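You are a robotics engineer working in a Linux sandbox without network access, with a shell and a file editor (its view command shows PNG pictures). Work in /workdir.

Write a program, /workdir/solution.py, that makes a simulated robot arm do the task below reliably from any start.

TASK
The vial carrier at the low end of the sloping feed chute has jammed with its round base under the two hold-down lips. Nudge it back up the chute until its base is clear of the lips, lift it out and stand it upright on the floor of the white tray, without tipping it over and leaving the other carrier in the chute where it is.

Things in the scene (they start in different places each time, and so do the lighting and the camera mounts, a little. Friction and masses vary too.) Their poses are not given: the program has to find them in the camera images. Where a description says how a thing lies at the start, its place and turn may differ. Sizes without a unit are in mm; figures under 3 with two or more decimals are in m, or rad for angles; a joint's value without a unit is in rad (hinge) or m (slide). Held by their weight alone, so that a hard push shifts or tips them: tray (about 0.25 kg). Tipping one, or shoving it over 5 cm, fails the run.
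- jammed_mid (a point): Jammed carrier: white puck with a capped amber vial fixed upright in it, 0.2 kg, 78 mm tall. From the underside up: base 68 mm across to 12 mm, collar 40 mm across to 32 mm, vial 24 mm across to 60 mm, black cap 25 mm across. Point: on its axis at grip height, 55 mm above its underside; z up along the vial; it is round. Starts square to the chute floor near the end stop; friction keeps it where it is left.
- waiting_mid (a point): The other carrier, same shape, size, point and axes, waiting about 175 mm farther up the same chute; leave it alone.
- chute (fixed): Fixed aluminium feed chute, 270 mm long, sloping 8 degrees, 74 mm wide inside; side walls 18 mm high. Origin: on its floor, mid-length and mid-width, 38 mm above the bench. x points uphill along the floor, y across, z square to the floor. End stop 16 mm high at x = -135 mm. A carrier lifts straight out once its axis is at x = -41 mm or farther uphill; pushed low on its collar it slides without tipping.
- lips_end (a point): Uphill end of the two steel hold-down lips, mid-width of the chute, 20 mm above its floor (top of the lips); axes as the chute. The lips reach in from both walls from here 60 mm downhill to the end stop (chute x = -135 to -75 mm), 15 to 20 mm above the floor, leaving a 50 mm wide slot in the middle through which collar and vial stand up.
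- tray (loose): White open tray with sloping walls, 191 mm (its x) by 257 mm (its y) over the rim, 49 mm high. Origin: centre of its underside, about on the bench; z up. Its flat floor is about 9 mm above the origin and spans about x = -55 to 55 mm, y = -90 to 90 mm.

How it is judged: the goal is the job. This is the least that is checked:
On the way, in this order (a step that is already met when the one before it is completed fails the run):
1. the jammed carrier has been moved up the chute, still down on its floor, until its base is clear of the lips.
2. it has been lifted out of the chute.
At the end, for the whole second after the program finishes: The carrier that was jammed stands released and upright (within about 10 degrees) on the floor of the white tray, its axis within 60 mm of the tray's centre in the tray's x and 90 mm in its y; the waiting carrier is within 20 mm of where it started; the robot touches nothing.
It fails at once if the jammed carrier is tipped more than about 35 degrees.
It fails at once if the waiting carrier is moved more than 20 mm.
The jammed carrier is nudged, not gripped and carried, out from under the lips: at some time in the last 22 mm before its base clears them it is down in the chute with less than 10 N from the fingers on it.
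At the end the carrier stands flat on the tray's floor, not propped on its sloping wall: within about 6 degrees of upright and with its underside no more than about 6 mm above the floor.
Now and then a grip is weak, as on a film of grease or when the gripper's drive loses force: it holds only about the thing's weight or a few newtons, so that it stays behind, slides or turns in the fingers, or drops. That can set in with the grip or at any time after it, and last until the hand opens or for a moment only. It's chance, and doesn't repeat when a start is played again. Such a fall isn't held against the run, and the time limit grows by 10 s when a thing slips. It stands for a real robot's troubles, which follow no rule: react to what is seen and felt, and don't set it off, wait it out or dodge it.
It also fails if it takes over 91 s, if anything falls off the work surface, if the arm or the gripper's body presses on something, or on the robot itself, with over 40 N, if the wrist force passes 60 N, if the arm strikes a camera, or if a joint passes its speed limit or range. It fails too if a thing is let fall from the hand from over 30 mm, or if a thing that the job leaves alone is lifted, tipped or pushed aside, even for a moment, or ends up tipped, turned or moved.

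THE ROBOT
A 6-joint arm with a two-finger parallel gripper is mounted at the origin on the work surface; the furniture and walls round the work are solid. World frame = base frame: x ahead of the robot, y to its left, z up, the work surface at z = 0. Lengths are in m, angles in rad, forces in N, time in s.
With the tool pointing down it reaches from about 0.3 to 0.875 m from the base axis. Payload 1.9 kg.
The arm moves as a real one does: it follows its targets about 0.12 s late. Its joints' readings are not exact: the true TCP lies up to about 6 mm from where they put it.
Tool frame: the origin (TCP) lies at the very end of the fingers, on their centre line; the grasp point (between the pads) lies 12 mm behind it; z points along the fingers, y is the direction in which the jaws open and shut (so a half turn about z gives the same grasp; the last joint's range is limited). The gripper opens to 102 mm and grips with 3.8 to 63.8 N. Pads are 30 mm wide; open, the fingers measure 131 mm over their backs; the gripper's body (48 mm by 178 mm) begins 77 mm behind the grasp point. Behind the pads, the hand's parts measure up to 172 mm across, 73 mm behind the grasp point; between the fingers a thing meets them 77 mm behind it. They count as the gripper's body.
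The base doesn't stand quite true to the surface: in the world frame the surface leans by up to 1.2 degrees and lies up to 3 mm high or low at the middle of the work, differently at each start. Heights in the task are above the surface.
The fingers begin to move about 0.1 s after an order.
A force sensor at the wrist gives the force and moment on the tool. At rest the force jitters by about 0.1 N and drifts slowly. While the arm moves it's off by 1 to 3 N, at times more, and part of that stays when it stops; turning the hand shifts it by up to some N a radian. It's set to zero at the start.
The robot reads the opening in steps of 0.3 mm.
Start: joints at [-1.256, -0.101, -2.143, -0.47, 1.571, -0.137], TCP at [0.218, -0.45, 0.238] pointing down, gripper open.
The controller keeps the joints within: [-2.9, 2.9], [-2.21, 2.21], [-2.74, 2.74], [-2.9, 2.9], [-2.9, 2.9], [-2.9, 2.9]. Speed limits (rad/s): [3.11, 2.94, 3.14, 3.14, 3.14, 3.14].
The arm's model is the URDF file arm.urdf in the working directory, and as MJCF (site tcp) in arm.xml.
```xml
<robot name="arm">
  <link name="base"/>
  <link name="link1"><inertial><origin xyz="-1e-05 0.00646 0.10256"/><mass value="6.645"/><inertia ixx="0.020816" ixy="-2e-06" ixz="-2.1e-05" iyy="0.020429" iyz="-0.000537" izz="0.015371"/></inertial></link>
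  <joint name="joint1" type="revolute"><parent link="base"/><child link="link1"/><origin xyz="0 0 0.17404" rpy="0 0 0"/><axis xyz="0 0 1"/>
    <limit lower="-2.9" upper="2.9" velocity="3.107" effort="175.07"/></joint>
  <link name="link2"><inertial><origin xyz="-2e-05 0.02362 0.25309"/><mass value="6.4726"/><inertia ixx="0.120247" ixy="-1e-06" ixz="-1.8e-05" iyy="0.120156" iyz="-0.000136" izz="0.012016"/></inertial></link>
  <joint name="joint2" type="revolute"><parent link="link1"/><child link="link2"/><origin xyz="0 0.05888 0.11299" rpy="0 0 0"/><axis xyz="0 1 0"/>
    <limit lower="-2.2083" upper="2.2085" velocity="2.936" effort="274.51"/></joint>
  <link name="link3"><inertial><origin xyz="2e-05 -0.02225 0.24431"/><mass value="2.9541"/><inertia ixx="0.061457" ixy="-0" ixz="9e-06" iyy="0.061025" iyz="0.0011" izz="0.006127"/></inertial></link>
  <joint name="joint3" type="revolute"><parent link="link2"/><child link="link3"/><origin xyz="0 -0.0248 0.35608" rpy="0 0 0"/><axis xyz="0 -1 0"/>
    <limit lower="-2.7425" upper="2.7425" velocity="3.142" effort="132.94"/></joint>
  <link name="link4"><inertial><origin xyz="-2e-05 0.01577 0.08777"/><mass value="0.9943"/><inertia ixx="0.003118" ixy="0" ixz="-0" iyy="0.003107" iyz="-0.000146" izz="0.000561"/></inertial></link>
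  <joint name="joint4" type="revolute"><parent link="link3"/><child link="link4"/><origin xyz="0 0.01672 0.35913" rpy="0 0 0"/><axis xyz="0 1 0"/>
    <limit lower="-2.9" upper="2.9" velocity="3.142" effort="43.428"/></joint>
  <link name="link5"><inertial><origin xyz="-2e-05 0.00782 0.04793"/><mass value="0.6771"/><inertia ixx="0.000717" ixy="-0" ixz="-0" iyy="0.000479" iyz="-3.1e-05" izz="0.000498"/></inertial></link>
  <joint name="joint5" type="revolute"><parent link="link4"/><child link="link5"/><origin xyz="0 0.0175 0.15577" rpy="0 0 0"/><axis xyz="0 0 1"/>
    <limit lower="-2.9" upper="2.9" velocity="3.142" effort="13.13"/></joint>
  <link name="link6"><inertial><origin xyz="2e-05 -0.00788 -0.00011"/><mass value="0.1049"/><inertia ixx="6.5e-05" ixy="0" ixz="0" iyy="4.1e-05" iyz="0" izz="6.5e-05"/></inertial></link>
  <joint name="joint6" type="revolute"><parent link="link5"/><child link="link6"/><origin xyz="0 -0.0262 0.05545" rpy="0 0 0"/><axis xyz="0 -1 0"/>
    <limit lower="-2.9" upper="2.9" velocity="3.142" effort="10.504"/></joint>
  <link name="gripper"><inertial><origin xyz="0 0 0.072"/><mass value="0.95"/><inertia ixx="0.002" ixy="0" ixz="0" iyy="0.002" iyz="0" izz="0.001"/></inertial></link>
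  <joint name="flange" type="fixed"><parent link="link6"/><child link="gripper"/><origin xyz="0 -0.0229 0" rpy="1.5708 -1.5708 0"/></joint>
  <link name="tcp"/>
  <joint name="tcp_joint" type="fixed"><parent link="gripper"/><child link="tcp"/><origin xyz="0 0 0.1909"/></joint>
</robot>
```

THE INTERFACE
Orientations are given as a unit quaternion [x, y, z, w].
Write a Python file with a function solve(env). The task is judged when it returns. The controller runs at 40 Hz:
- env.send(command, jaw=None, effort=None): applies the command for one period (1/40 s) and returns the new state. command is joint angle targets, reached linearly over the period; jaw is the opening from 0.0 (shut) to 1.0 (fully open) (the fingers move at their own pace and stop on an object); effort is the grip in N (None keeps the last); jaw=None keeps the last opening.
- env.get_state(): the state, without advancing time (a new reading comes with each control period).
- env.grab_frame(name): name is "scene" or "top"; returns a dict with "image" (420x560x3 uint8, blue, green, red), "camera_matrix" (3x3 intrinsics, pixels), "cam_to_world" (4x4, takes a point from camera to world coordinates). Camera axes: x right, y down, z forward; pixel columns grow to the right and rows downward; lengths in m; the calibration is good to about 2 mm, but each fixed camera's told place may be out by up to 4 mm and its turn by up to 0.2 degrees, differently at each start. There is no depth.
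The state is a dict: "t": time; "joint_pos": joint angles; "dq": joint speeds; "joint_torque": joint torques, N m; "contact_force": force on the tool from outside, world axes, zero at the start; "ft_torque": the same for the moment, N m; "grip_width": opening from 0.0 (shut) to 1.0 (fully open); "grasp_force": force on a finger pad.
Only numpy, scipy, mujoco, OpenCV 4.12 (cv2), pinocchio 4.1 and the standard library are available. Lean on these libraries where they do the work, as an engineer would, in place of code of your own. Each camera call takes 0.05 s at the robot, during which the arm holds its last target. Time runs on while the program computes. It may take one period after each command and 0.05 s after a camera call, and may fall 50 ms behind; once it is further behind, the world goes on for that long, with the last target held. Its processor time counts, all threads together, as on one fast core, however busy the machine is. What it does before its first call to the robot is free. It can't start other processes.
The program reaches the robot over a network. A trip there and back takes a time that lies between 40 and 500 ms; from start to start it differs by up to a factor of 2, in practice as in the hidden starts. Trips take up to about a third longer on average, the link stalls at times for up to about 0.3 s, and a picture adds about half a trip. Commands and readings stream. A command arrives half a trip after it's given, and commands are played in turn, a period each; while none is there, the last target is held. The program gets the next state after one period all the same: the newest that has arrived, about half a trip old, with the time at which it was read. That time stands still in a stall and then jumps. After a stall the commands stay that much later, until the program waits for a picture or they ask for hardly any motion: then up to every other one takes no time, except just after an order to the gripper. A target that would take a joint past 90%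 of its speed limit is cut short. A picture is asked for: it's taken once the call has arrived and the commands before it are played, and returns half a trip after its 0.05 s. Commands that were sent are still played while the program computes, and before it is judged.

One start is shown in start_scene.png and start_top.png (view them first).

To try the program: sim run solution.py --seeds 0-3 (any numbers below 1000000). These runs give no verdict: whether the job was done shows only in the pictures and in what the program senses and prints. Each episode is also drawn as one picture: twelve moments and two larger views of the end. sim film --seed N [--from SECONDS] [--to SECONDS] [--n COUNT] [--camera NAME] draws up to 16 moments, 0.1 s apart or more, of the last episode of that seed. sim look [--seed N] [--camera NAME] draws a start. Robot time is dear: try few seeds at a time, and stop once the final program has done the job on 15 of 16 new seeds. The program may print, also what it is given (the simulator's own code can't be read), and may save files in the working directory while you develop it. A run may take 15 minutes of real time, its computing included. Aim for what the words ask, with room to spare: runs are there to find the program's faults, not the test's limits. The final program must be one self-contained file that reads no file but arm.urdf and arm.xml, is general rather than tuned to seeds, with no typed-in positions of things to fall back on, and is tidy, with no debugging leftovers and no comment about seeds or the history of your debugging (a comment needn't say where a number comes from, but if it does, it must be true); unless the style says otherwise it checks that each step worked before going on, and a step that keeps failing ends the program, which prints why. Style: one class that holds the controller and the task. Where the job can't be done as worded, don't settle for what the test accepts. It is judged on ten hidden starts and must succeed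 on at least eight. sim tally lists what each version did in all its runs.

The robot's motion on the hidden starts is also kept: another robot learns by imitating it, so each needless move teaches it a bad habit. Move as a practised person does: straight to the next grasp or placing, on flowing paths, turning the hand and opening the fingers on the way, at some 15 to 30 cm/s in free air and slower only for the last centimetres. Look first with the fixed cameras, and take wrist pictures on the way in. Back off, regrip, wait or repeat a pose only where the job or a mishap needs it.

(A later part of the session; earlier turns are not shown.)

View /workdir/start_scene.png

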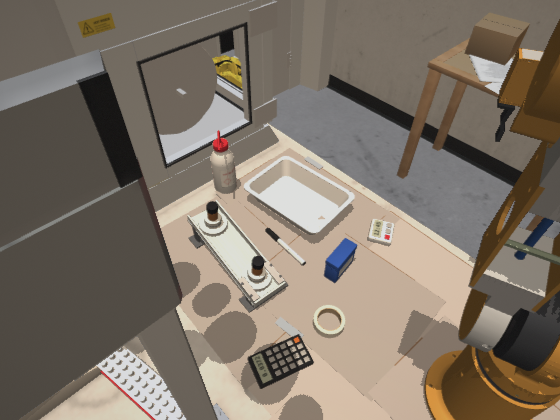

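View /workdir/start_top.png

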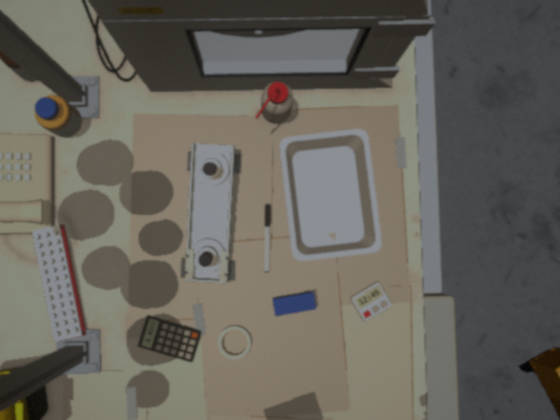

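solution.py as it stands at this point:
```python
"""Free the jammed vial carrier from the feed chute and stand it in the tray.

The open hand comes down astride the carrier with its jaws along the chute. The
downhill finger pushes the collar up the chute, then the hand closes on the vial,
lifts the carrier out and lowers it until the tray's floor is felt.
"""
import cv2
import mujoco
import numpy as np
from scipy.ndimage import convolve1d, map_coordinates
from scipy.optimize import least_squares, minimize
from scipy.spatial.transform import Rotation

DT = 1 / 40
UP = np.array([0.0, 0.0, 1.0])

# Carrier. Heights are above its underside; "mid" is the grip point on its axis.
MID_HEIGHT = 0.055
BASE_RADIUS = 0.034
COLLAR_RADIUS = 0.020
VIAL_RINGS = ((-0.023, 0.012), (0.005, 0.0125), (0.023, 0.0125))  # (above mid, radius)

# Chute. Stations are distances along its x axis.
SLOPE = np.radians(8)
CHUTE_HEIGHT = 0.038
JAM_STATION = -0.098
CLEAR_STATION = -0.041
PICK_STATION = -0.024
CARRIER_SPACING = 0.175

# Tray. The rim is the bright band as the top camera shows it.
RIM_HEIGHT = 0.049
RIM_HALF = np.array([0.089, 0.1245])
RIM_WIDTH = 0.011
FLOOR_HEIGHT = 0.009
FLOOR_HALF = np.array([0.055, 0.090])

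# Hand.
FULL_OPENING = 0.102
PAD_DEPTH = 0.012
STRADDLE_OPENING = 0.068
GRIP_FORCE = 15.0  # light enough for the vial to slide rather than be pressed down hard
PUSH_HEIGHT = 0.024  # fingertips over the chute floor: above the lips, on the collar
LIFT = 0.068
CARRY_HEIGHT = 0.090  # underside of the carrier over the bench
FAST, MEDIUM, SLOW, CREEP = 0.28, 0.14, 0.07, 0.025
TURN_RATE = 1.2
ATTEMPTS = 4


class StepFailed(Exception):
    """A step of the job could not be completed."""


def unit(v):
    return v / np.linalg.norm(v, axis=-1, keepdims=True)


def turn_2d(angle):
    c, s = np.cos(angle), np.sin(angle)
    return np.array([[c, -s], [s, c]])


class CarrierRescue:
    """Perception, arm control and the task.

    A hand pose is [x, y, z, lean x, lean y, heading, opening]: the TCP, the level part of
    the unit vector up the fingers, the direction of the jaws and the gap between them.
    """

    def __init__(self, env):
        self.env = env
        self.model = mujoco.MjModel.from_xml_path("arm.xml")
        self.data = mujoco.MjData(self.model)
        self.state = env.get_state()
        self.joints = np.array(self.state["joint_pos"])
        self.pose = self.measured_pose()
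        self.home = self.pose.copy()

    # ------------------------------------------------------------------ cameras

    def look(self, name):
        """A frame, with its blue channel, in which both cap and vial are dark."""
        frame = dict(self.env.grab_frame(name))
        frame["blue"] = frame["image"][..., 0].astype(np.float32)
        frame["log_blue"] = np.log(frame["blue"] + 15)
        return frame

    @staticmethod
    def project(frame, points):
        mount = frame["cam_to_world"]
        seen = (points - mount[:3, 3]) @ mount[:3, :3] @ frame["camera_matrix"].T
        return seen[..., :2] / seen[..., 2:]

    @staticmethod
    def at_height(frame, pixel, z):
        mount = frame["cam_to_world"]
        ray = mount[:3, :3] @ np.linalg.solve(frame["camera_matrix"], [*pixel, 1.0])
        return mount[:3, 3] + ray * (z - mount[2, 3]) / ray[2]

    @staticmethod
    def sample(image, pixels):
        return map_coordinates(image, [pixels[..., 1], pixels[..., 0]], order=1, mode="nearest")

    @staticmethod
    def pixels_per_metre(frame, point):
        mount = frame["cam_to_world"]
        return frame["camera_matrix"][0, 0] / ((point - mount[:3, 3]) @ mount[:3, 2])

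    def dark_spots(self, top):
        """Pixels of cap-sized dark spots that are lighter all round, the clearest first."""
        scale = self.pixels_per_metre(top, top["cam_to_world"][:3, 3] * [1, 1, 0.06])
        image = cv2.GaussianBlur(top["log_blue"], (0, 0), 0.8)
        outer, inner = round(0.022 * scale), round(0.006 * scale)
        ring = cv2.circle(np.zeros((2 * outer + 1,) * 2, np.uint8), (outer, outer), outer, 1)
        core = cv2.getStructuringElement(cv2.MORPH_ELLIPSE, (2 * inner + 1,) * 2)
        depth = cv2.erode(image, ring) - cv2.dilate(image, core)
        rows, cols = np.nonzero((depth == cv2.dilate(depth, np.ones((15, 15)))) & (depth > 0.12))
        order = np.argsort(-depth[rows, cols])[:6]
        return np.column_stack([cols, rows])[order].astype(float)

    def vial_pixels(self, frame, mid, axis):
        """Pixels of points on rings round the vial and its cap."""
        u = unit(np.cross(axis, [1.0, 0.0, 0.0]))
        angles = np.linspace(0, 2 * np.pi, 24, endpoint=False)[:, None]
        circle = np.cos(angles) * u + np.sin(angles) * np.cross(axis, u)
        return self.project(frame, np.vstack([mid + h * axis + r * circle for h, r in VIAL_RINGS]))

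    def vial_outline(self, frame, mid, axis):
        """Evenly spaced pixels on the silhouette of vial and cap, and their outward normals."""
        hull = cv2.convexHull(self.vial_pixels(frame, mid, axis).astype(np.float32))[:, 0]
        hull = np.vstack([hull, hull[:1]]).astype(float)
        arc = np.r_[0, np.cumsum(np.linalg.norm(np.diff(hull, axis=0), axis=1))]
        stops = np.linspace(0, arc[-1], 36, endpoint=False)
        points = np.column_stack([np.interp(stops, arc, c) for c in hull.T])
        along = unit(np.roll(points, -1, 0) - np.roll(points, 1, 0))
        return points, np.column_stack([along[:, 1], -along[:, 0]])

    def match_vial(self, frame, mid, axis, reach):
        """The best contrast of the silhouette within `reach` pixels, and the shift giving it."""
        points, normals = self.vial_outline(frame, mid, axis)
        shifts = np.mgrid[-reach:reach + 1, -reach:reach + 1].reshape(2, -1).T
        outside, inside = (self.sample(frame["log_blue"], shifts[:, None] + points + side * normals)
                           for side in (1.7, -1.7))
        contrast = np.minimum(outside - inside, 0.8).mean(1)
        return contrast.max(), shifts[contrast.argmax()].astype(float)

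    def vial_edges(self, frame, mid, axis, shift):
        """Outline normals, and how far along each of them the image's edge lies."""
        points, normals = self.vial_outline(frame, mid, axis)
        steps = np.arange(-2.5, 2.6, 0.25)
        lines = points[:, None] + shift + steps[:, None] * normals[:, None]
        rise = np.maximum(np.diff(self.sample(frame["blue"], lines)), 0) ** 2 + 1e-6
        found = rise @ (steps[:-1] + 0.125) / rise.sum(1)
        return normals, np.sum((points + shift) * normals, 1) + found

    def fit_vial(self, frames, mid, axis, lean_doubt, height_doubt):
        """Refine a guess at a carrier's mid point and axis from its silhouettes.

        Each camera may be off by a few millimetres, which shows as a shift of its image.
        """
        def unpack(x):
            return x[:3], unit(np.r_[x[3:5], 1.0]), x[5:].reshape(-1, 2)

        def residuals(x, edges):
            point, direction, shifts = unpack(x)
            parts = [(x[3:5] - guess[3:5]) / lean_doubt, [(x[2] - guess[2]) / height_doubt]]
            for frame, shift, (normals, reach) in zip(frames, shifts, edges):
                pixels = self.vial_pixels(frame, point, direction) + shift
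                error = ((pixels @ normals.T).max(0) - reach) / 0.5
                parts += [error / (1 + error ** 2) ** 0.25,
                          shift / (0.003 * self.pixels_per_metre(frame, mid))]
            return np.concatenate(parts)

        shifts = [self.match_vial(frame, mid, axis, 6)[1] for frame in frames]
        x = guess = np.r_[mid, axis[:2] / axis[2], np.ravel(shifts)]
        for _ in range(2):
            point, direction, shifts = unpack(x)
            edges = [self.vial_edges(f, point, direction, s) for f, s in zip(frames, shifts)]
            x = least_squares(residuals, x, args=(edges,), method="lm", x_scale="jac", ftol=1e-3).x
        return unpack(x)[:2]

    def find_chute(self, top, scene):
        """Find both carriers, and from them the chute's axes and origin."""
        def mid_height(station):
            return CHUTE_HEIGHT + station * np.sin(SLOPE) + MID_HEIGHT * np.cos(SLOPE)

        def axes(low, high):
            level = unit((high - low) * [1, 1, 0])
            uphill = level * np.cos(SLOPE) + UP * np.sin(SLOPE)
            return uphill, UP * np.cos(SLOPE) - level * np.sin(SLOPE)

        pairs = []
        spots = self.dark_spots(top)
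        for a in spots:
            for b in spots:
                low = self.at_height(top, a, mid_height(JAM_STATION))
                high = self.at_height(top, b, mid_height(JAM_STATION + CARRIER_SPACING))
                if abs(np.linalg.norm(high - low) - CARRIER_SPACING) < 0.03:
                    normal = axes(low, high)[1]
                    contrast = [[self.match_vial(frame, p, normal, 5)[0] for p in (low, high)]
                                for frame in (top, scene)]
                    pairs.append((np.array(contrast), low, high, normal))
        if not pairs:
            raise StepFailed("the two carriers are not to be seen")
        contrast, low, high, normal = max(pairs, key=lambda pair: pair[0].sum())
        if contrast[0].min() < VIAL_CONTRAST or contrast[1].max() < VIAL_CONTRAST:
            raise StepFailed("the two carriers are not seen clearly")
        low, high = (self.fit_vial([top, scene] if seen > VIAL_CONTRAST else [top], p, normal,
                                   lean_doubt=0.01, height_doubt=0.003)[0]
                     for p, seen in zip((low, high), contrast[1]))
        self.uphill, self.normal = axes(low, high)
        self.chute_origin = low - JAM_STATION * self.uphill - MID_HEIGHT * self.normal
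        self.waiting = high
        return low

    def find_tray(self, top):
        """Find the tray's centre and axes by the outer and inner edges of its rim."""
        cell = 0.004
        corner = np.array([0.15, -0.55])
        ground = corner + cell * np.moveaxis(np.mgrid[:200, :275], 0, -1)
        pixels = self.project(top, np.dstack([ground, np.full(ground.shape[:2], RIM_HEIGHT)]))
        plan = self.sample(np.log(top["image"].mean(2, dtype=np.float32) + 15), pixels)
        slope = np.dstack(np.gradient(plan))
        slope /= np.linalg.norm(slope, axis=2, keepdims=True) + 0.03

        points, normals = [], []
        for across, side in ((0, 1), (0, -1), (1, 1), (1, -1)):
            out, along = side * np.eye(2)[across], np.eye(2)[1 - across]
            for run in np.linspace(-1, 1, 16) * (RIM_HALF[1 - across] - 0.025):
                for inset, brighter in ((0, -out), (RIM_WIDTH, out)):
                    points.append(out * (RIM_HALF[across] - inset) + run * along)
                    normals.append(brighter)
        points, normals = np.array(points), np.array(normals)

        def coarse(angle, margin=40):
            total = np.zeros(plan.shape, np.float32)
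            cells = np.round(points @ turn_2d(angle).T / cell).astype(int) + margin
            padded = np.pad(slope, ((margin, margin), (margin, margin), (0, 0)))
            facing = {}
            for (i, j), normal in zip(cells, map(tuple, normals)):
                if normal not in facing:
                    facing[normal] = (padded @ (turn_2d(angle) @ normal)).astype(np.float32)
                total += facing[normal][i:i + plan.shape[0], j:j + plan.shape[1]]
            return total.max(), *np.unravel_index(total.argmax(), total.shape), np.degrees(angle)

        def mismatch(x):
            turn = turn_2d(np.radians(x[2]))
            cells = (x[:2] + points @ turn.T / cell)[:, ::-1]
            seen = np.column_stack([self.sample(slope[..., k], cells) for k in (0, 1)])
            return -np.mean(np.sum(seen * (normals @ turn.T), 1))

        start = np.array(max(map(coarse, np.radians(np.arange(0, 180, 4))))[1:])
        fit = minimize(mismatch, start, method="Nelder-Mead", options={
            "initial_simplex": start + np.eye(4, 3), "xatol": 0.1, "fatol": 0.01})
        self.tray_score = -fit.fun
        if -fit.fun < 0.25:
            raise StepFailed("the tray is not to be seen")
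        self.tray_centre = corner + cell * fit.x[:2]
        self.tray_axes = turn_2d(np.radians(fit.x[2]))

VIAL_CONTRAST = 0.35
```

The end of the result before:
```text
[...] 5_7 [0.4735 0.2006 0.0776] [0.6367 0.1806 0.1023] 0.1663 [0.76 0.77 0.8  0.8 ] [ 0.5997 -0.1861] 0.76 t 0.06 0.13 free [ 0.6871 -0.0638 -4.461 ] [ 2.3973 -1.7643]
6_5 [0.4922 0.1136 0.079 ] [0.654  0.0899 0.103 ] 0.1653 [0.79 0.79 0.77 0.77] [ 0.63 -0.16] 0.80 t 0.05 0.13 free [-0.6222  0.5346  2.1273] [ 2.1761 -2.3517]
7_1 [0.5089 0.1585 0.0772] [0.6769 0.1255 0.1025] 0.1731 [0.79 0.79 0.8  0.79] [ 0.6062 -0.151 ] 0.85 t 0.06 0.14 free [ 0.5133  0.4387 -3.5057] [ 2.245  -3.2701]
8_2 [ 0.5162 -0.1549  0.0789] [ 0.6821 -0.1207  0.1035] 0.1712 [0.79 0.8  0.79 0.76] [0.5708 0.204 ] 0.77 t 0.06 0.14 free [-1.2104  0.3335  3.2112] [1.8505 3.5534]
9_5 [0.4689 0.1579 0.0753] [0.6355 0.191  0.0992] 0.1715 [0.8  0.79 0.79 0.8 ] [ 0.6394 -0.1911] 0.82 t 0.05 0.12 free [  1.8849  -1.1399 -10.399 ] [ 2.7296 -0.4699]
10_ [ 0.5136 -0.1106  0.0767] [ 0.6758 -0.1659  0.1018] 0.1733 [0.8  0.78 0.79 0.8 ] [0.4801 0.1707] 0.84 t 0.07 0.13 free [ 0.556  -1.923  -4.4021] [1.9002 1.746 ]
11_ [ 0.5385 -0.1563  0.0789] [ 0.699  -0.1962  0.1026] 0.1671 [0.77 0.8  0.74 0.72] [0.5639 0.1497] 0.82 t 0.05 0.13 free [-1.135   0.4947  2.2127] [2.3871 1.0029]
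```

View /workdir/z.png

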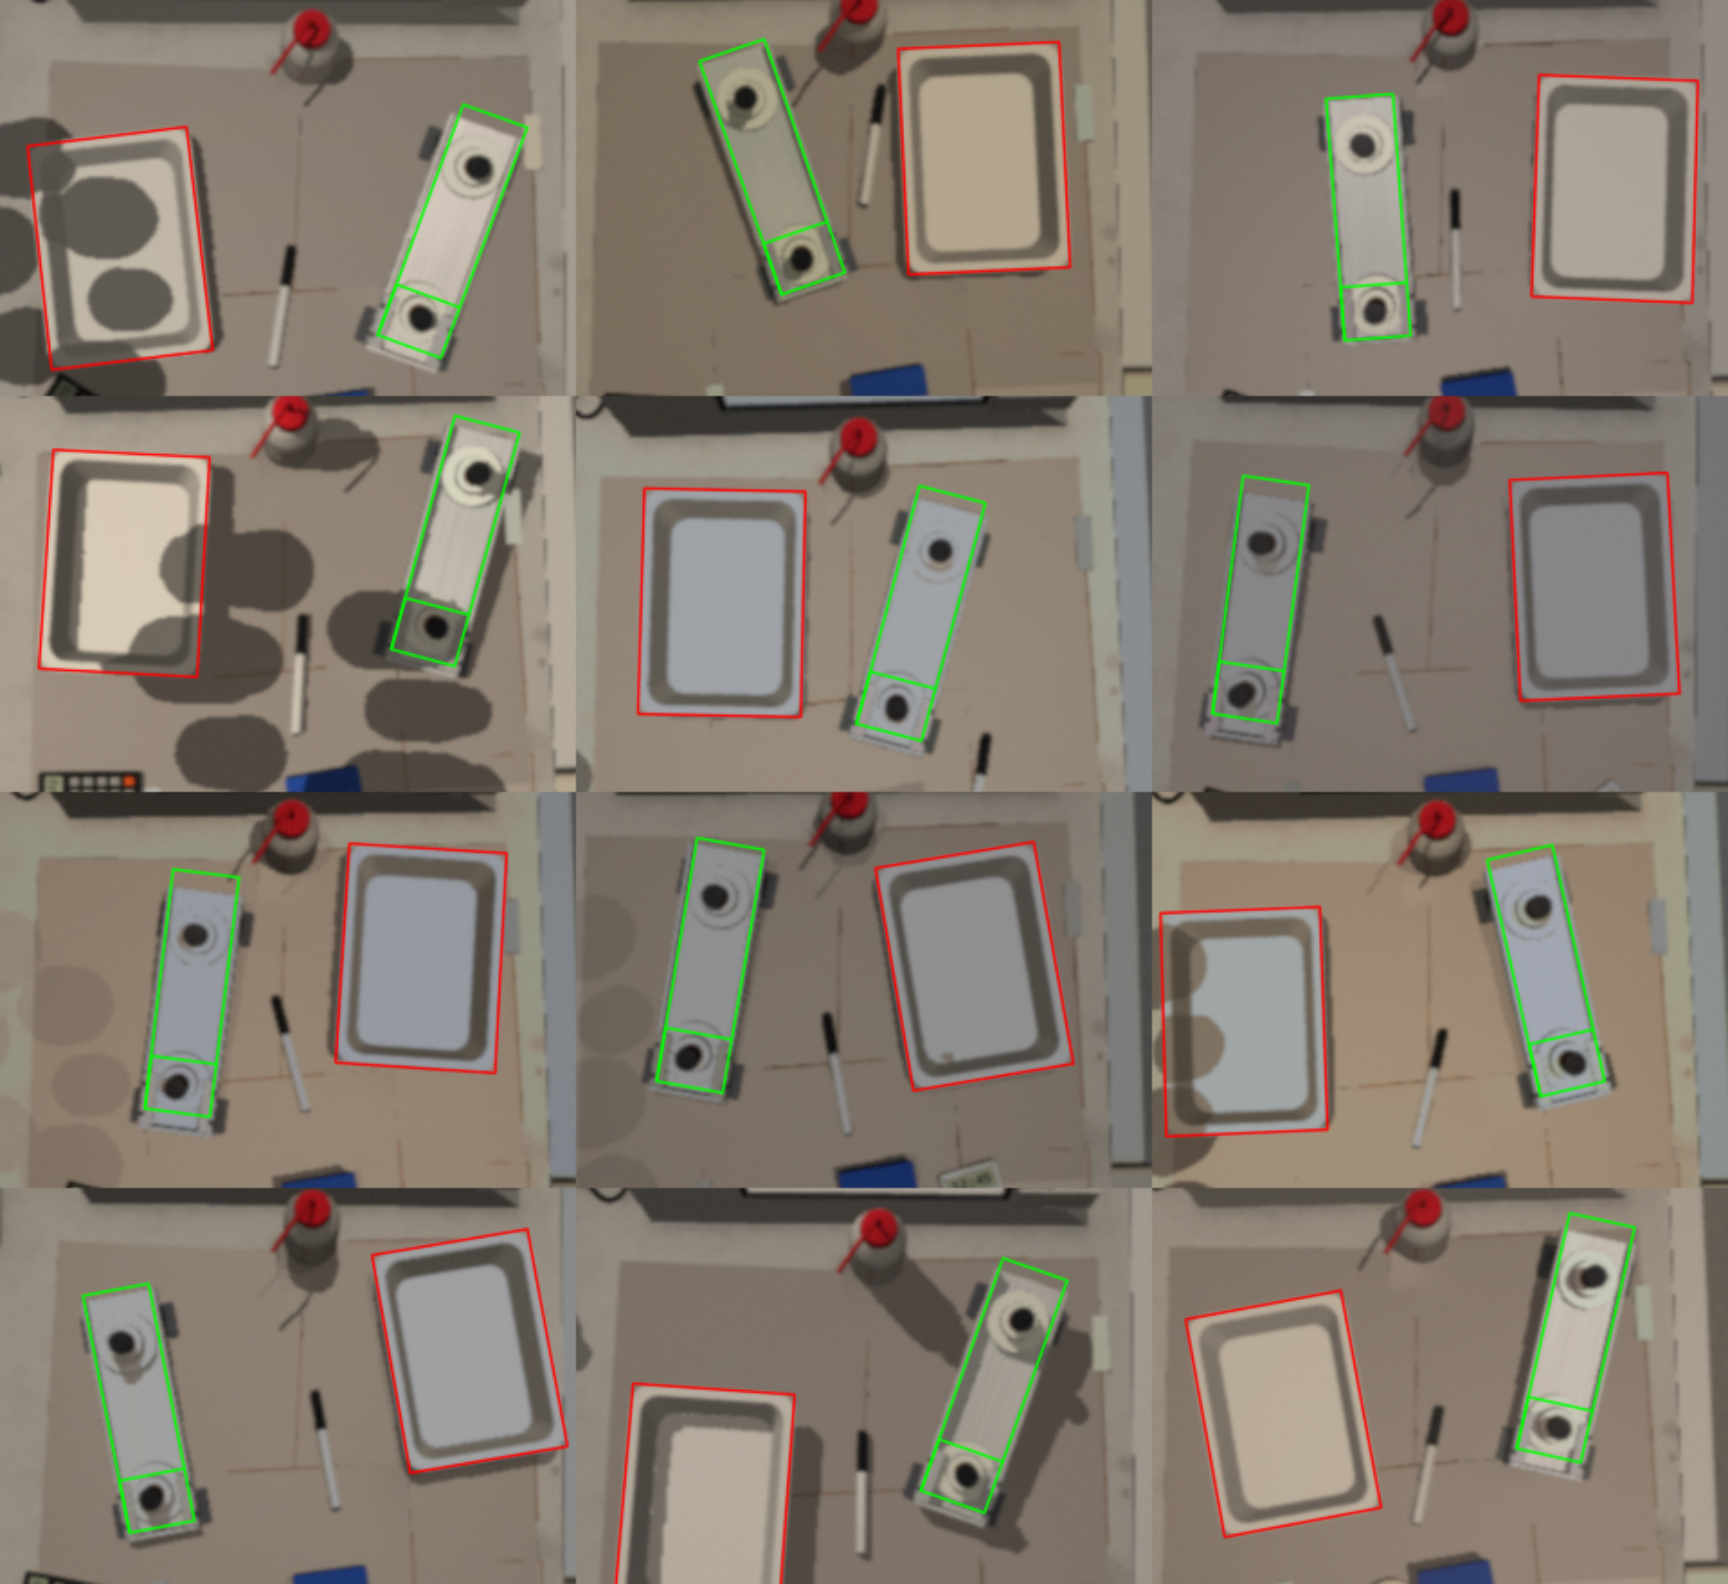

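```bash
cd /workdir; cat > tc.py <<'E'
import time,sys,glob,pickle,numpy as np,cv2
from solution import *
class E:
    def __init__(s,d): s.d=d
    def grab_frame(s,n): return s.d[n]
tiles=[]
for f in sorted(glob.glob('d/*.pkl'),key=lambda f:int(f[2:].split('_')[0])):
    r=CarrierRescue.__new__(CarrierRescue); r.env=E(pickle.load(open(f,'rb')))
    top,sc=r.look('top'),r.look('scene'); low=r.find_chute(top,sc)
    X,Y=np.meshgrid(np.arange(.16,-.18,-.0005),np.arange(.065,-.065,-.0005),indexing='ij')
    P=r.chute_origin+X[...,None]*r.uphill+Y[...,None]*np.cross(r.normal,r.uphill)+.016*r.normal
    im=cv2.remap(top['image'],r.project(top,P).astype(np.float32),None,cv2.INTER_CUBIC)
    im=cv2.convertScaleAbs(im,alpha=230/np.percentile(im,99))
    for x in(.135,-.135,-.075): im[int(round((.16-x)/.0005)),:25]=(0,0,255)
    tiles.append(im)
cv2.imwrite('z.png',np.vstack([np.hstack(tiles[i:i+6]) for i in (0,6)]))
E
python3 tc.py
```

View /workdir/z.png

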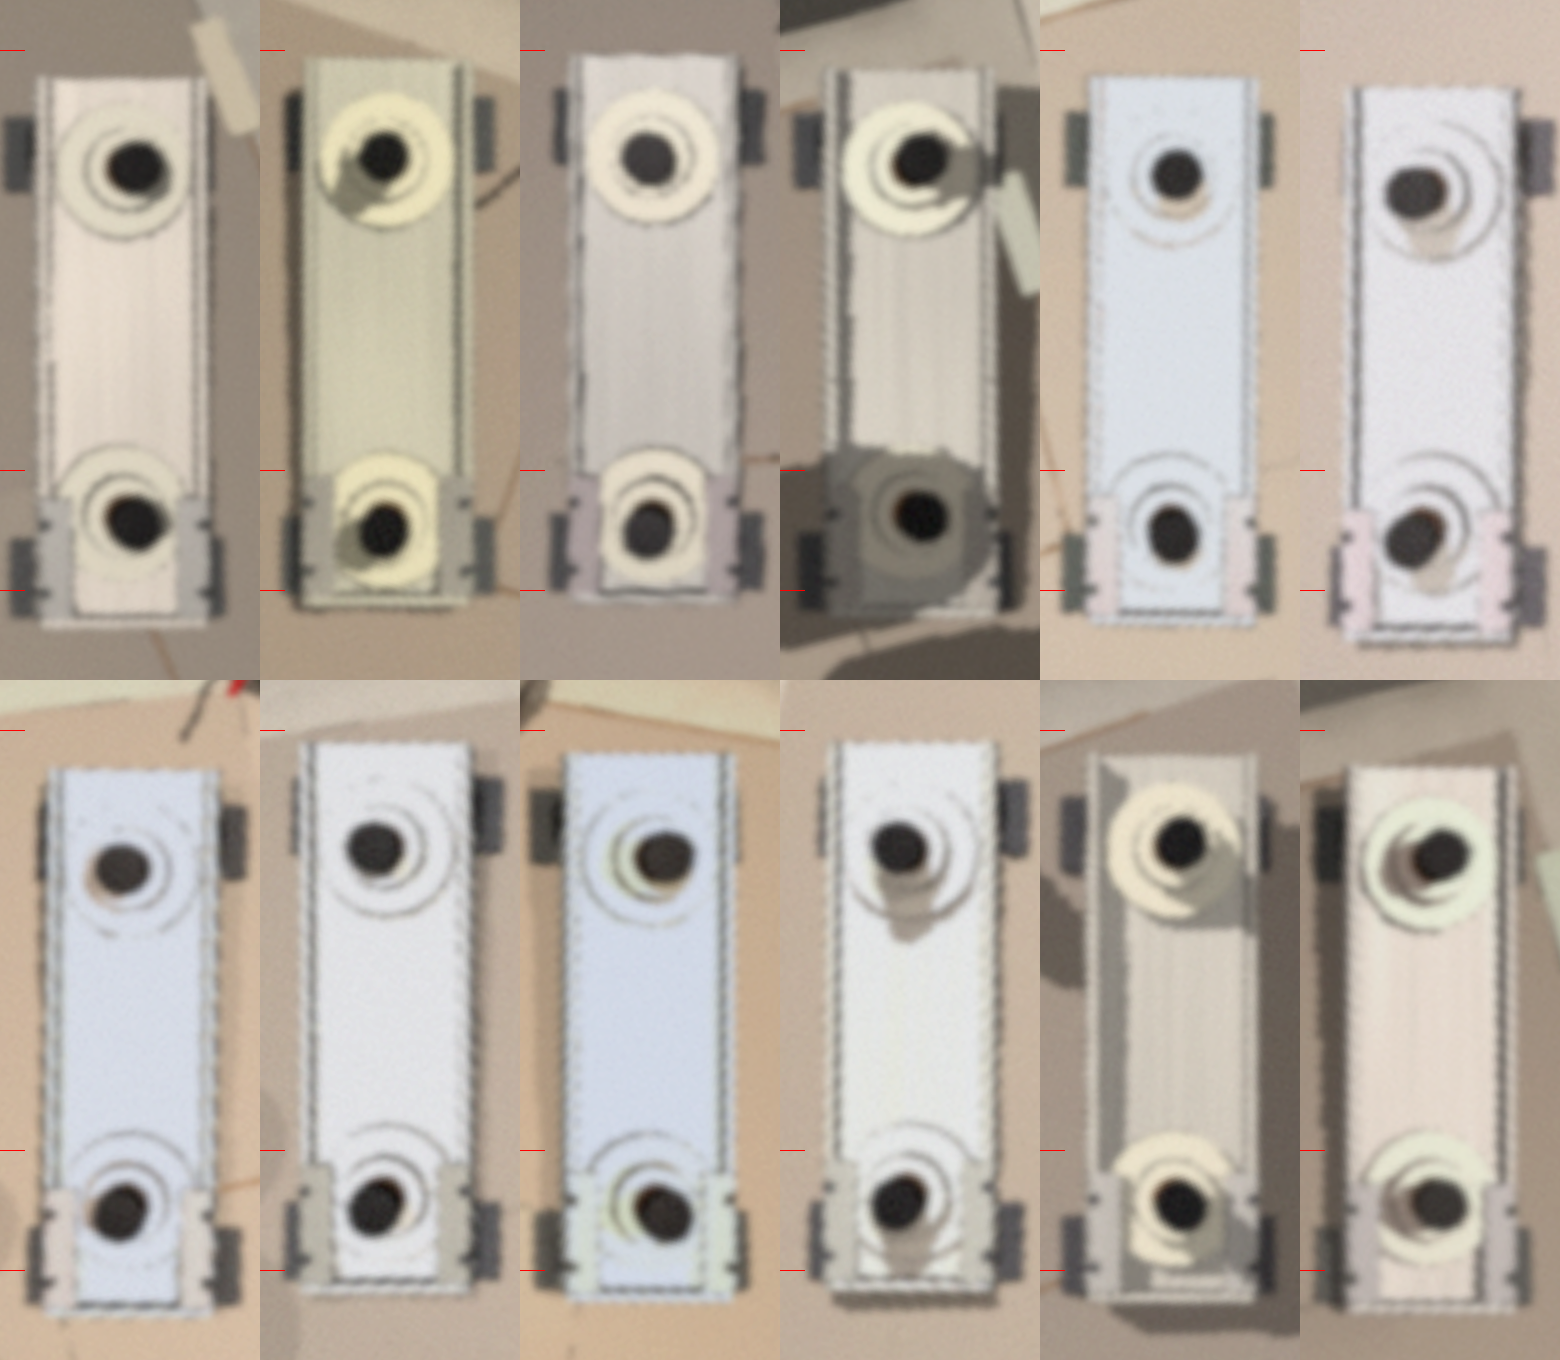

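```bash
cd /workdir; python3 - <<'E'
s=open('solution.py').read()
s=s.replace("\nVIAL_CONTRAST = 0.35\n","")
s=s.replace("JAM_STATION = -0.098\n","CHUTE_ENDS = ((0.135, 0.0), (-0.140, 0.016))  # (station, height) of the outermost edges\nJAM_STATIONS = np.arange(-0.106, -0.066, 0.001)  # where a carrier under the lips can be\n")
s=s.replace("(above mid, radius)\n","(above mid, radius)\nVIAL_CONTRAST = 0.45  # least step in log brightness across the silhouette of a vial\n")
s=s.replace("shift / (0.003 *","shift / (0.0035 *")
s=s.replace("        self.tray_score = -fit.fun\n","")
a=s.index("    def find_chute"); b=s.index("    def find_tray")
s=s[:a]+'''    @staticmethod
    def chute_axes(low, high):
        """Rows: the chute's x, y and z axes, given two points along it."""
        level = unit((high - low) * [1, 1, 0])
        uphill = level * np.cos(SLOPE) + UP * np.sin(SLOPE)
        return np.array([uphill, np.cross(UP, level), UP * np.cos(SLOPE) - level * np.sin(SLOPE)])

    def jam_station(self, top, low, axes):
        """The station of the low carrier, from the edges at the two ends of the chute."""
        image = np.log(top["image"].mean(2, dtype=np.float32) + 15)
        score = 0
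        for end, height in CHUTE_ENDS:
            grid = np.meshgrid(end - JAM_STATIONS, np.linspace(-0.034, 0.034, 18),
                               height - MID_HEIGHT, indexing="ij")
            edge = low + np.concatenate(grid, axis=2) @ axes
            inside, outside = (self.sample(image, self.project(top, edge + step * axes[0]))
                               for step in np.sign(end) * np.array([-0.002, 0.002]))
            score = score + np.tanh((inside - outside) / 0.3).mean(1)
        return JAM_STATIONS[score.argmax()]

    def find_chute(self, top, scene):
        """Find both carriers and the chute's frame; return the jammed carrier's mid point."""
        def mid_height(station):
            return CHUTE_HEIGHT + station * np.sin(SLOPE) + MID_HEIGHT * np.cos(SLOPE)

        def pair_at(pixels, station):
            return [self.at_height(top, pixel, mid_height(station + ahead))
                    for pixel, ahead in zip(pixels, (0, CARRIER_SPACING))]

        def contrasts(pixels):
            pair = pair_at(pixels, JAM_STATIONS.mean())
            if abs(np.linalg.norm(pair[1] - pair[0]) - CARRIER_SPACING) > 0.03:
                return np.zeros((2, 2))
            normal = self.chute_axes(*pair)[2]
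            return np.array([[self.match_vial(frame, mid, normal, 5)[0] for mid in pair]
                             for frame in (top, scene)])

        pairs = [(contrasts(pixels), pixels) for pixels in permutations(self.dark_spots(top), 2)]
        if not pairs:
            raise StepFailed("the two carriers are not to be seen")
        (from_top, from_side), pixels = max(pairs, key=lambda pair: pair[0].sum())
        if min(from_top.min(), from_side.max()) < VIAL_CONTRAST:
            raise StepFailed("the two carriers are not seen clearly")

        def fitted(station, views):
            pair = pair_at(pixels, station)
            normal = self.chute_axes(*pair)[2]
            return [self.fit_vial(views, mid, normal, 0.01, 0.0025)[0] for mid in pair]

        low, high = fitted(JAM_STATIONS.mean(), [top])
        axes = self.chute_axes(low, high)
        station = self.jam_station(top, low, axes)
        low, high = fitted(station, [top, scene] if from_side[0] > VIAL_CONTRAST else [top])
        self.chute = axes
        self.chute_origin = low - np.array([station, 0, MID_HEIGHT]) @ axes
        self.waiting = high
        return low

'''+s[b:]
s=s.replace('import cv2\n','from itertools import permutations\n\nimport cv2\n')
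s+='''
    def seen_at(self, mid, axis):
        """Whether the scene camera shows a carrier standing about there."""
        return self.match_vial(self.look("scene"), mid, axis, 5)[0] > VIAL_CONTRAST

    def find_stray(self):
        """Draw the arm out of the cameras' way and find the carrier, wherever it stands."""
        here = self.pose.copy()
        aside = np.r_[0.36 * unit(self.home[:2]) + [0.1, 0], self.home[2], 0, 0, here[5:]]
        self.glide([(self.moved(here, max(0.2 - here[2], 0) * UP), MEDIUM), (aside, FAST)])
        self.settle()
        top, scene = self.look("top"), self.look("scene")
        self.find_tray(top)
        leans = [UP] + [unit(np.r_[turn_2d(a)[0] * 0.35, 1]) for a in np.arange(6) * np.pi / 3]
        guesses = []
        for pixel in self.dark_spots(top):
            if np.linalg.norm(pixel - self.project(top, self.waiting)) < 12:
                continue
            for z in MID_HEIGHT + np.array([0.005, 0.025, 0.045]):
                mid = self.at_height(top, pixel, z)
                guesses += [(min(self.match_vial(f, mid, axis, 5)[0] for f in (top, scene)), mid, axis)
                            for axis in leans]
        contrast, mid, axis = max(guesses, key=lambda g: g[0], default=(0, None, None))
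        if contrast < VIAL_CONTRAST:
            raise StepFailed("the carrier is not seen standing anywhere")
        mid, axis = self.fit_vial([top, scene], mid, axis, 0.3, 0.03)
        for rest_axis, rest_height in self.supports(mid - MID_HEIGHT * axis):
            rest_mid = self.at_height(top, self.project(top, mid), rest_height + MID_HEIGHT)
            if axis @ rest_axis > np.cos(np.radians(6)) and abs(rest_mid[2] - mid[2]) < 0.016:
                return self.fit_vial([top, scene], rest_mid, rest_axis, 0.01, 0.0025)[0], rest_axis
        return mid, axis

    def supports(self, foot):
        """Normals and heights of the flat surfaces that a carrier at `foot` could stand on."""
        if self.in_chute(foot):
            return [(self.chute[2], CHUTE_HEIGHT + self.to_chute(foot)[0] * np.sin(SLOPE))]
        return [(UP, FLOOR_HEIGHT if np.all(np.abs(self.to_tray(foot)) < RIM_HALF) else 0.0)]

    def to_chute(self, point):
        return self.chute @ (point - self.chute_origin)

    def to_tray(self, point):
        return (point[:2] - self.tray_centre) @ self.tray_axes

    def in_chute(self, point):
        return bool(np.all(np.abs(self.to_chute(point)[:2]) < [0.135, 0.015]))

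    # ---------------------------------------------------------------------- arm

    def forward(self, joints):
        self.data.qpos[:] = joints
        mujoco.mj_kinematics(self.model, self.data)
        site = self.data.site("tcp")
        return site.xpos.copy(), site.xmat.reshape(3, 3).copy()

    def measured_pose(self):
        position, axes = self.forward(self.state["joint_pos"])
        return np.r_[position, -axes[:2, 2], np.arctan2(axes[1, 1], axes[0, 1]), self.gap()]

    def joints_for(self, pose):
        """Inverse kinematics, starting from the last command."""
        z = -np.r_[pose[3:5], np.sqrt(1 - pose[3:5] @ pose[3:5])]
        x = unit(np.cross([np.cos(pose[5]), np.sin(pose[5]), 0], z))
        wanted = np.column_stack([x, np.cross(z, x), z])
        joints, jacobian = self.joints.copy(), np.zeros((6, 6))
        for _ in range(8):
            position, axes = self.forward(joints)
            error = np.r_[pose[:3] - position, Rotation.from_matrix(wanted @ axes.T).as_rotvec()]
            if np.abs(error).max() < 2e-5 and np.all(np.abs(joints) < self.model.jnt_range[:, 1]):
                return joints
            mujoco.mj_comPos(self.model, self.data)
            mujoco.mj_jacSite(self.model, self.data, jacobian[:3], jacobian[3:], 0)
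            joints += np.linalg.solve(jacobian, error)
        raise StepFailed("a hand pose is out of reach")

    def command(self, pose):
        self.joints, self.pose = self.joints_for(pose), pose.copy()
        self.state = self.env.send(self.joints, jaw=float(np.clip(pose[6] / FULL_OPENING, 0, 1)),
                                   effort=GRIP_FORCE)

    def gap(self):
        return self.state["grip_width"] * FULL_OPENING

    def force(self):
        return np.asarray(self.state["contact_force"])

    def hand_pose(self, tcp, axis, opening, along=None):
        """A pose with the fingers pointing down `axis` and the jaws, if given, `along`."""
        heading = self.pose[5]
        if along is not None:
            heading += (np.arctan2(along[1], along[0]) - heading + np.pi / 2) % np.pi - np.pi / 2
        return np.r_[tcp, axis[:2], heading, opening]

    @staticmethod
    def moved(pose, shift=0.0, opening=None):
        return np.r_[pose[:3] + shift, pose[3:6], pose[6] if opening is None else opening]

    def glide(self, legs, stop=None, blend=0.35):
        """Flow through (pose, speed) legs, with corners rounded over `blend` seconds.

        Returns False if `stop` broke the move off.
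        """
        times, poses = [0.0], [self.pose]
        for pose, speed in legs:
            step = pose - poses[-1]
            times.append(times[-1] + max(np.linalg.norm(step[:3]) / speed,
                                         np.linalg.norm(step[3:6]) / TURN_RATE, DT))
            poses.append(pose)
        clock = np.arange(-blend / 2 + DT, times[-1] + blend / 2 + DT, DT)
        path = np.column_stack([np.interp(clock, times, column) for column in np.transpose(poses)])
        window = np.hanning(2 * round(blend / 2 / DT) + 1)
        for pose in convolve1d(path, window / window.sum(), axis=0, mode="nearest"):
            self.command(pose)
            if stop is not None and stop():
                return False
        return True

    def wait_for(self, condition, timeout):
        """Hold the pose until `condition` is met; the timeout runs on the robot's clock."""
        deadline = self.state["t"] + timeout
        while not condition():
            if self.state["t"] > deadline:
                return False
            self.command(self.pose)
        return True

    def arrived(self):
        return np.linalg.norm(self.measured_pose()[:3] - self.pose[:3]) < 0.002

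    def settle(self, stop=lambda: False):
        """Let the arm catch up with its commands. Returns False if `stop` came first."""
        self.wait_for(lambda: self.arrived() or stop(), 0.8)
        return not stop()

    def give_way(self, shift=0.0):
        """Take back the commands that ran on past a contact."""
        felt = self.measured_pose()
        self.glide([(self.moved(self.pose, felt[:3] + shift - self.pose[:3]), MEDIUM)], blend=0.1)

    def pressed(self, limit):
        """A test for a change of more than `limit` in the wrist force from now on."""
        rest = self.force().copy()
        return lambda: np.linalg.norm(self.force() - rest) > limit

    # --------------------------------------------------------------------- task

    def reach_down(self, target, axis, depth):
        """Go over `target` and come down `depth` onto it. Returns False on a contact."""
        over = self.moved(target, depth * axis)
        legs = [(over, FAST), (self.moved(target, 0.012 * axis), MEDIUM), (target, 0.04)]
        blocked = self.pressed(9.0)
        if self.glide(legs, blocked):
            return True
        self.give_way(0.005 * axis)
        return False

    def nudge(self, mid):
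        """Push the carrier clear of the lips with the downhill finger; return its new place."""
        uphill, _, normal = self.chute
        astride = self.hand_pose(mid + (PUSH_HEIGHT - MID_HEIGHT) * normal, normal,
                                 STRADDLE_OPENING, uphill)
        travel = PICK_STATION - self.to_chute(mid)[0]
        slack = STRADDLE_OPENING / 2 - COLLAR_RADIUS
        if not self.reach_down(astride, normal, 0.085):
            if (self.pose - astride)[:3] @ normal > 0.015:
                raise StepFailed("the fingers were stopped on their way down to the collar")
        start = self.pose.copy()
        blocked = self.pressed(12.0)
        if not self.glide([(self.moved(start, slack * uphill), 0.05),
                           (self.moved(start, (slack + travel) * uphill), SLOW)], blocked, 0.25):
            self.give_way(-0.005 * uphill)
            raise StepFailed("the carrier does not slide up the chute")
        return mid + travel * uphill

    def holding(self):
        return 0.018 < self.gap() < 0.031

    def grip(self, mid, axis, astride):
        """Close on the vial, from astride it or from afar. Returns whether it is held."""
        tcp = mid - PAD_DEPTH * axis
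        if astride:
            self.glide([(self.hand_pose(tcp, axis, 0.052), 0.1)], blend=0.2)
        elif not self.reach_down(self.hand_pose(tcp, axis, 0.058, self.chute[0]), axis, 0.06):
            return False
        self.command(self.moved(self.pose, opening=0.0))
        self.wait_for(lambda: self.gap() < 0.015 or (
            self.holding() and self.state["grasp_force"] > 0.5 * GRIP_FORCE), 1.2)
        return self.holding()

    def way_out(self, mid):
        """The shift that takes a carrier on the bench out from under the tray's rim."""
        local = self.to_tray(mid)
        outside = np.abs(local) - RIM_HALF
        side = outside.argmax()
        room = BASE_RADIUS + 0.008 - outside[side]
        if self.in_chute(mid) or outside[side] < 0 or room < 0:
            return np.zeros(3)
        return np.r_[self.tray_axes[:, side] * np.sign(local[side]) * room, 0.004]

    def carry(self, mid, axis):
        """Take the held carrier to the tray and down onto its floor. Returns whether it got there."""
        # The half of the tray nearer the robot makes the shorter way, well clear of the chute.
        lengthwise = self.tray_axes[:, 1] * np.sign(self.tray_axes[:, 1] @ self.tray_centre)
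        spot = self.tray_centre - 0.02 * lengthwise

        def over_tray(height):
            return self.hand_pose(np.r_[spot, height + MID_HEIGHT - PAD_DEPTH], UP, 0.0)

        shift = self.way_out(mid)
        legs = [(self.moved(self.pose, shift), SLOW)] if shift.any() else []
        lift = max(LIFT, CARRY_HEIGHT + MID_HEIGHT - mid[2])
        legs += [(self.moved(self.pose, shift + 0.012 * axis), SLOW),
                 (self.moved(self.pose, shift + lift * axis), MEDIUM),
                 (over_tray(CARRY_HEIGHT), FAST),
                 (over_tray(FLOOR_HEIGHT + 0.016), MEDIUM),
                 (over_tray(FLOOR_HEIGHT - 0.016), CREEP)]
        snagged, history = self.pressed(12.0), []

        def landed():
            low = self.measured_pose()[:3] - over_tray(FLOOR_HEIGHT)[:3]
            history.append(self.force()[2])
            return (np.linalg.norm(low[:2]) < 0.01 and low[2] < 0.05
                    and history[-1] - np.median(history[-16:]) > 4.0)

        def ended():
            return landed() or snagged() or not self.holding()

        if self.glide(legs, ended) and self.settle(ended):
            raise StepFailed("the tray's floor was not felt")
        if not self.holding():
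            print("The carrier slipped out of the fingers.")
            return False
        if not landed():
            print("The carrier caught on something.")
            self.give_way()
            return False
        self.give_way()
        return True

    def release(self):
        """Open the fingers and draw them off the vial."""
        self.command(self.moved(self.pose, opening=0.056))
        if not self.wait_for(lambda: self.gap() > 0.032, 1.5):
            raise StepFailed("the fingers do not open")
        self.glide([(self.moved(self.pose, 0.075 * UP), 0.18)])

    def stands_in_tray(self, mid, axis):
        return axis[2] > 0.999 and np.all(np.abs(self.to_tray(mid)) < FLOOR_HALF - 0.022)

    def run(self):
        top, scene = self.look("top"), self.look("scene")
        mid, axis = self.find_chute(top, scene), self.chute[2]
        self.find_tray(top)
        for _ in range(ATTEMPTS):
            jammed = self.in_chute(mid) and self.to_chute(mid)[0] < CLEAR_STATION + 0.006
            if jammed:
                mid = self.nudge(mid)
            placed = self.grip(mid, axis, jammed) and self.carry(mid, axis)
            if placed:
                mid, axis = np.r_[self.pose[:2], FLOOR_HEIGHT + MID_HEIGHT], UP
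            self.release()
            if not self.seen_at(mid, axis):
                mid, axis = self.find_stray()
            if self.stands_in_tray(mid, axis):
                print("The carrier stands in the tray.")
                return
        raise StepFailed(f"the carrier is not in the tray after {ATTEMPTS} attempts")


def solve(env):
    try:
        CarrierRescue(env).run()
    except StepFailed as reason:
        print(f"Stopped: {reason}.")
'''
open('solution.py','w').write(s)
t=open('tc.py').read().replace("r.uphill+Y[...,None]*np.cross(r.normal,r.uphill)+.016*r.normal","r.chute[0]+Y[...,None]*r.chute[1]+.016*r.chute[2]; print(r.to_chute(low).round(4),r.to_chute(r.waiting).round(4),r.chute_origin.round(4))")
open('tc.py','w').write(t)
E
python3 tc.py
cat > mk.py <<'E'
# builds dev.py = solution.py + logging
import sys
s=open('solution.py').read()
s+='''
import pickle,time,os
class Log:
    def __init__(s,env): s.env=env; s.rows=[]; s.frames=[]; s.marks=[]
    def get_state(s): return s.env.get_state()
    def send(s,q,jaw=None,effort=None):
        jaw,effort=HOOK(s,q,jaw,effort)
        st=s.env.send(q,jaw=jaw,effort=effort); s.rows.append((np.array(q),jaw,st)); return st
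    def grab_frame(s,n):
        f=s.env.grab_frame(n); s.frames.append((n,len(s.rows),f)); return f
def HOOK(s,q,jaw,effort): return jaw,effort
def solve(env):
    L=Log(env); r=CarrierRescue(L); L.r=r
    def wrap(n):
        f=getattr(r,n)
        def g(*a,**k):
            t=r.state['t']; L.marks.append((n,len(L.rows))); o=f(*a,**k)
            print('%s %.2f-%.2f'%(n,t,r.state['t']),np.round(o,4) if o is not None and not isinstance(o,bool) else o,'gap %.1f'%(r.gap()*1e3),'tcp',r.pose[:3].round(4)); return o
        setattr(r,n,g)
    for n in 'find_chute reach_down nudge grip carry release seen_at find_stray'.split(): wrap(n)
    try: r.run()
    except StepFailed as e: print('Stopped',e)
    finally:
        os.makedirs('logs',exist_ok=True)
        pickle.dump(dict(rows=L.rows,frames=L.frames,marks=L.marks,geo={k:getattr(r,k,None) for k in('chute','chute_origin','waiting','tray_centre','tray_axes')}),open('logs/%d.pkl'%time.time_ns(),'wb'))
'''
if len(sys.argv)>1: s+=open(sys.argv[1]).read()
open('dev.py','w').write(s)
E
python3 mk.py
```

View /workdir/z.png

```text
[-0.081 -0.     0.055] [0.0886 0.0006 0.0562] [ 0.5545 -0.1669  0.0369]
[-0.095 -0.     0.055] [0.0838 0.001  0.0538] [0.6086 0.086  0.0372]
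[-0.096 -0.     0.055] [ 0.084  -0.0003  0.0559] [0.5639 0.0758 0.0362]
[-0.086 -0.     0.055] [0.0854 0.0012 0.0554] [ 0.632  -0.1921  0.035 ]
[-0.087  0.     0.055] [0.0855 0.0006 0.0553] [ 0.5794 -0.0742  0.0377]
[-0.08   0.     0.055] [0.0859 0.0009 0.0565] [0.5595 0.1894 0.0365]
[-0.08   0.     0.055] [0.0849 0.0012 0.0561] [0.5778 0.1003 0.0375]
[-0.09   0.     0.055] [ 0.0828 -0.0001  0.0559] [0.6037 0.1397 0.0367]
[-0.088 -0.     0.055] [0.0829 0.0007 0.0558] [ 0.609  -0.1355  0.0376]
[-0.089 -0.     0.055] [0.082  0.0012 0.0553] [0.5629 0.1758 0.0353]
[-0.087 -0.     0.055] [0.0856 0.0004 0.0559] [ 0.6022 -0.1405  0.036 ]
[-0.08  -0.     0.055] [0.0865 0.0008 0.0558] [ 0.6224 -0.1769  0.0375]
```

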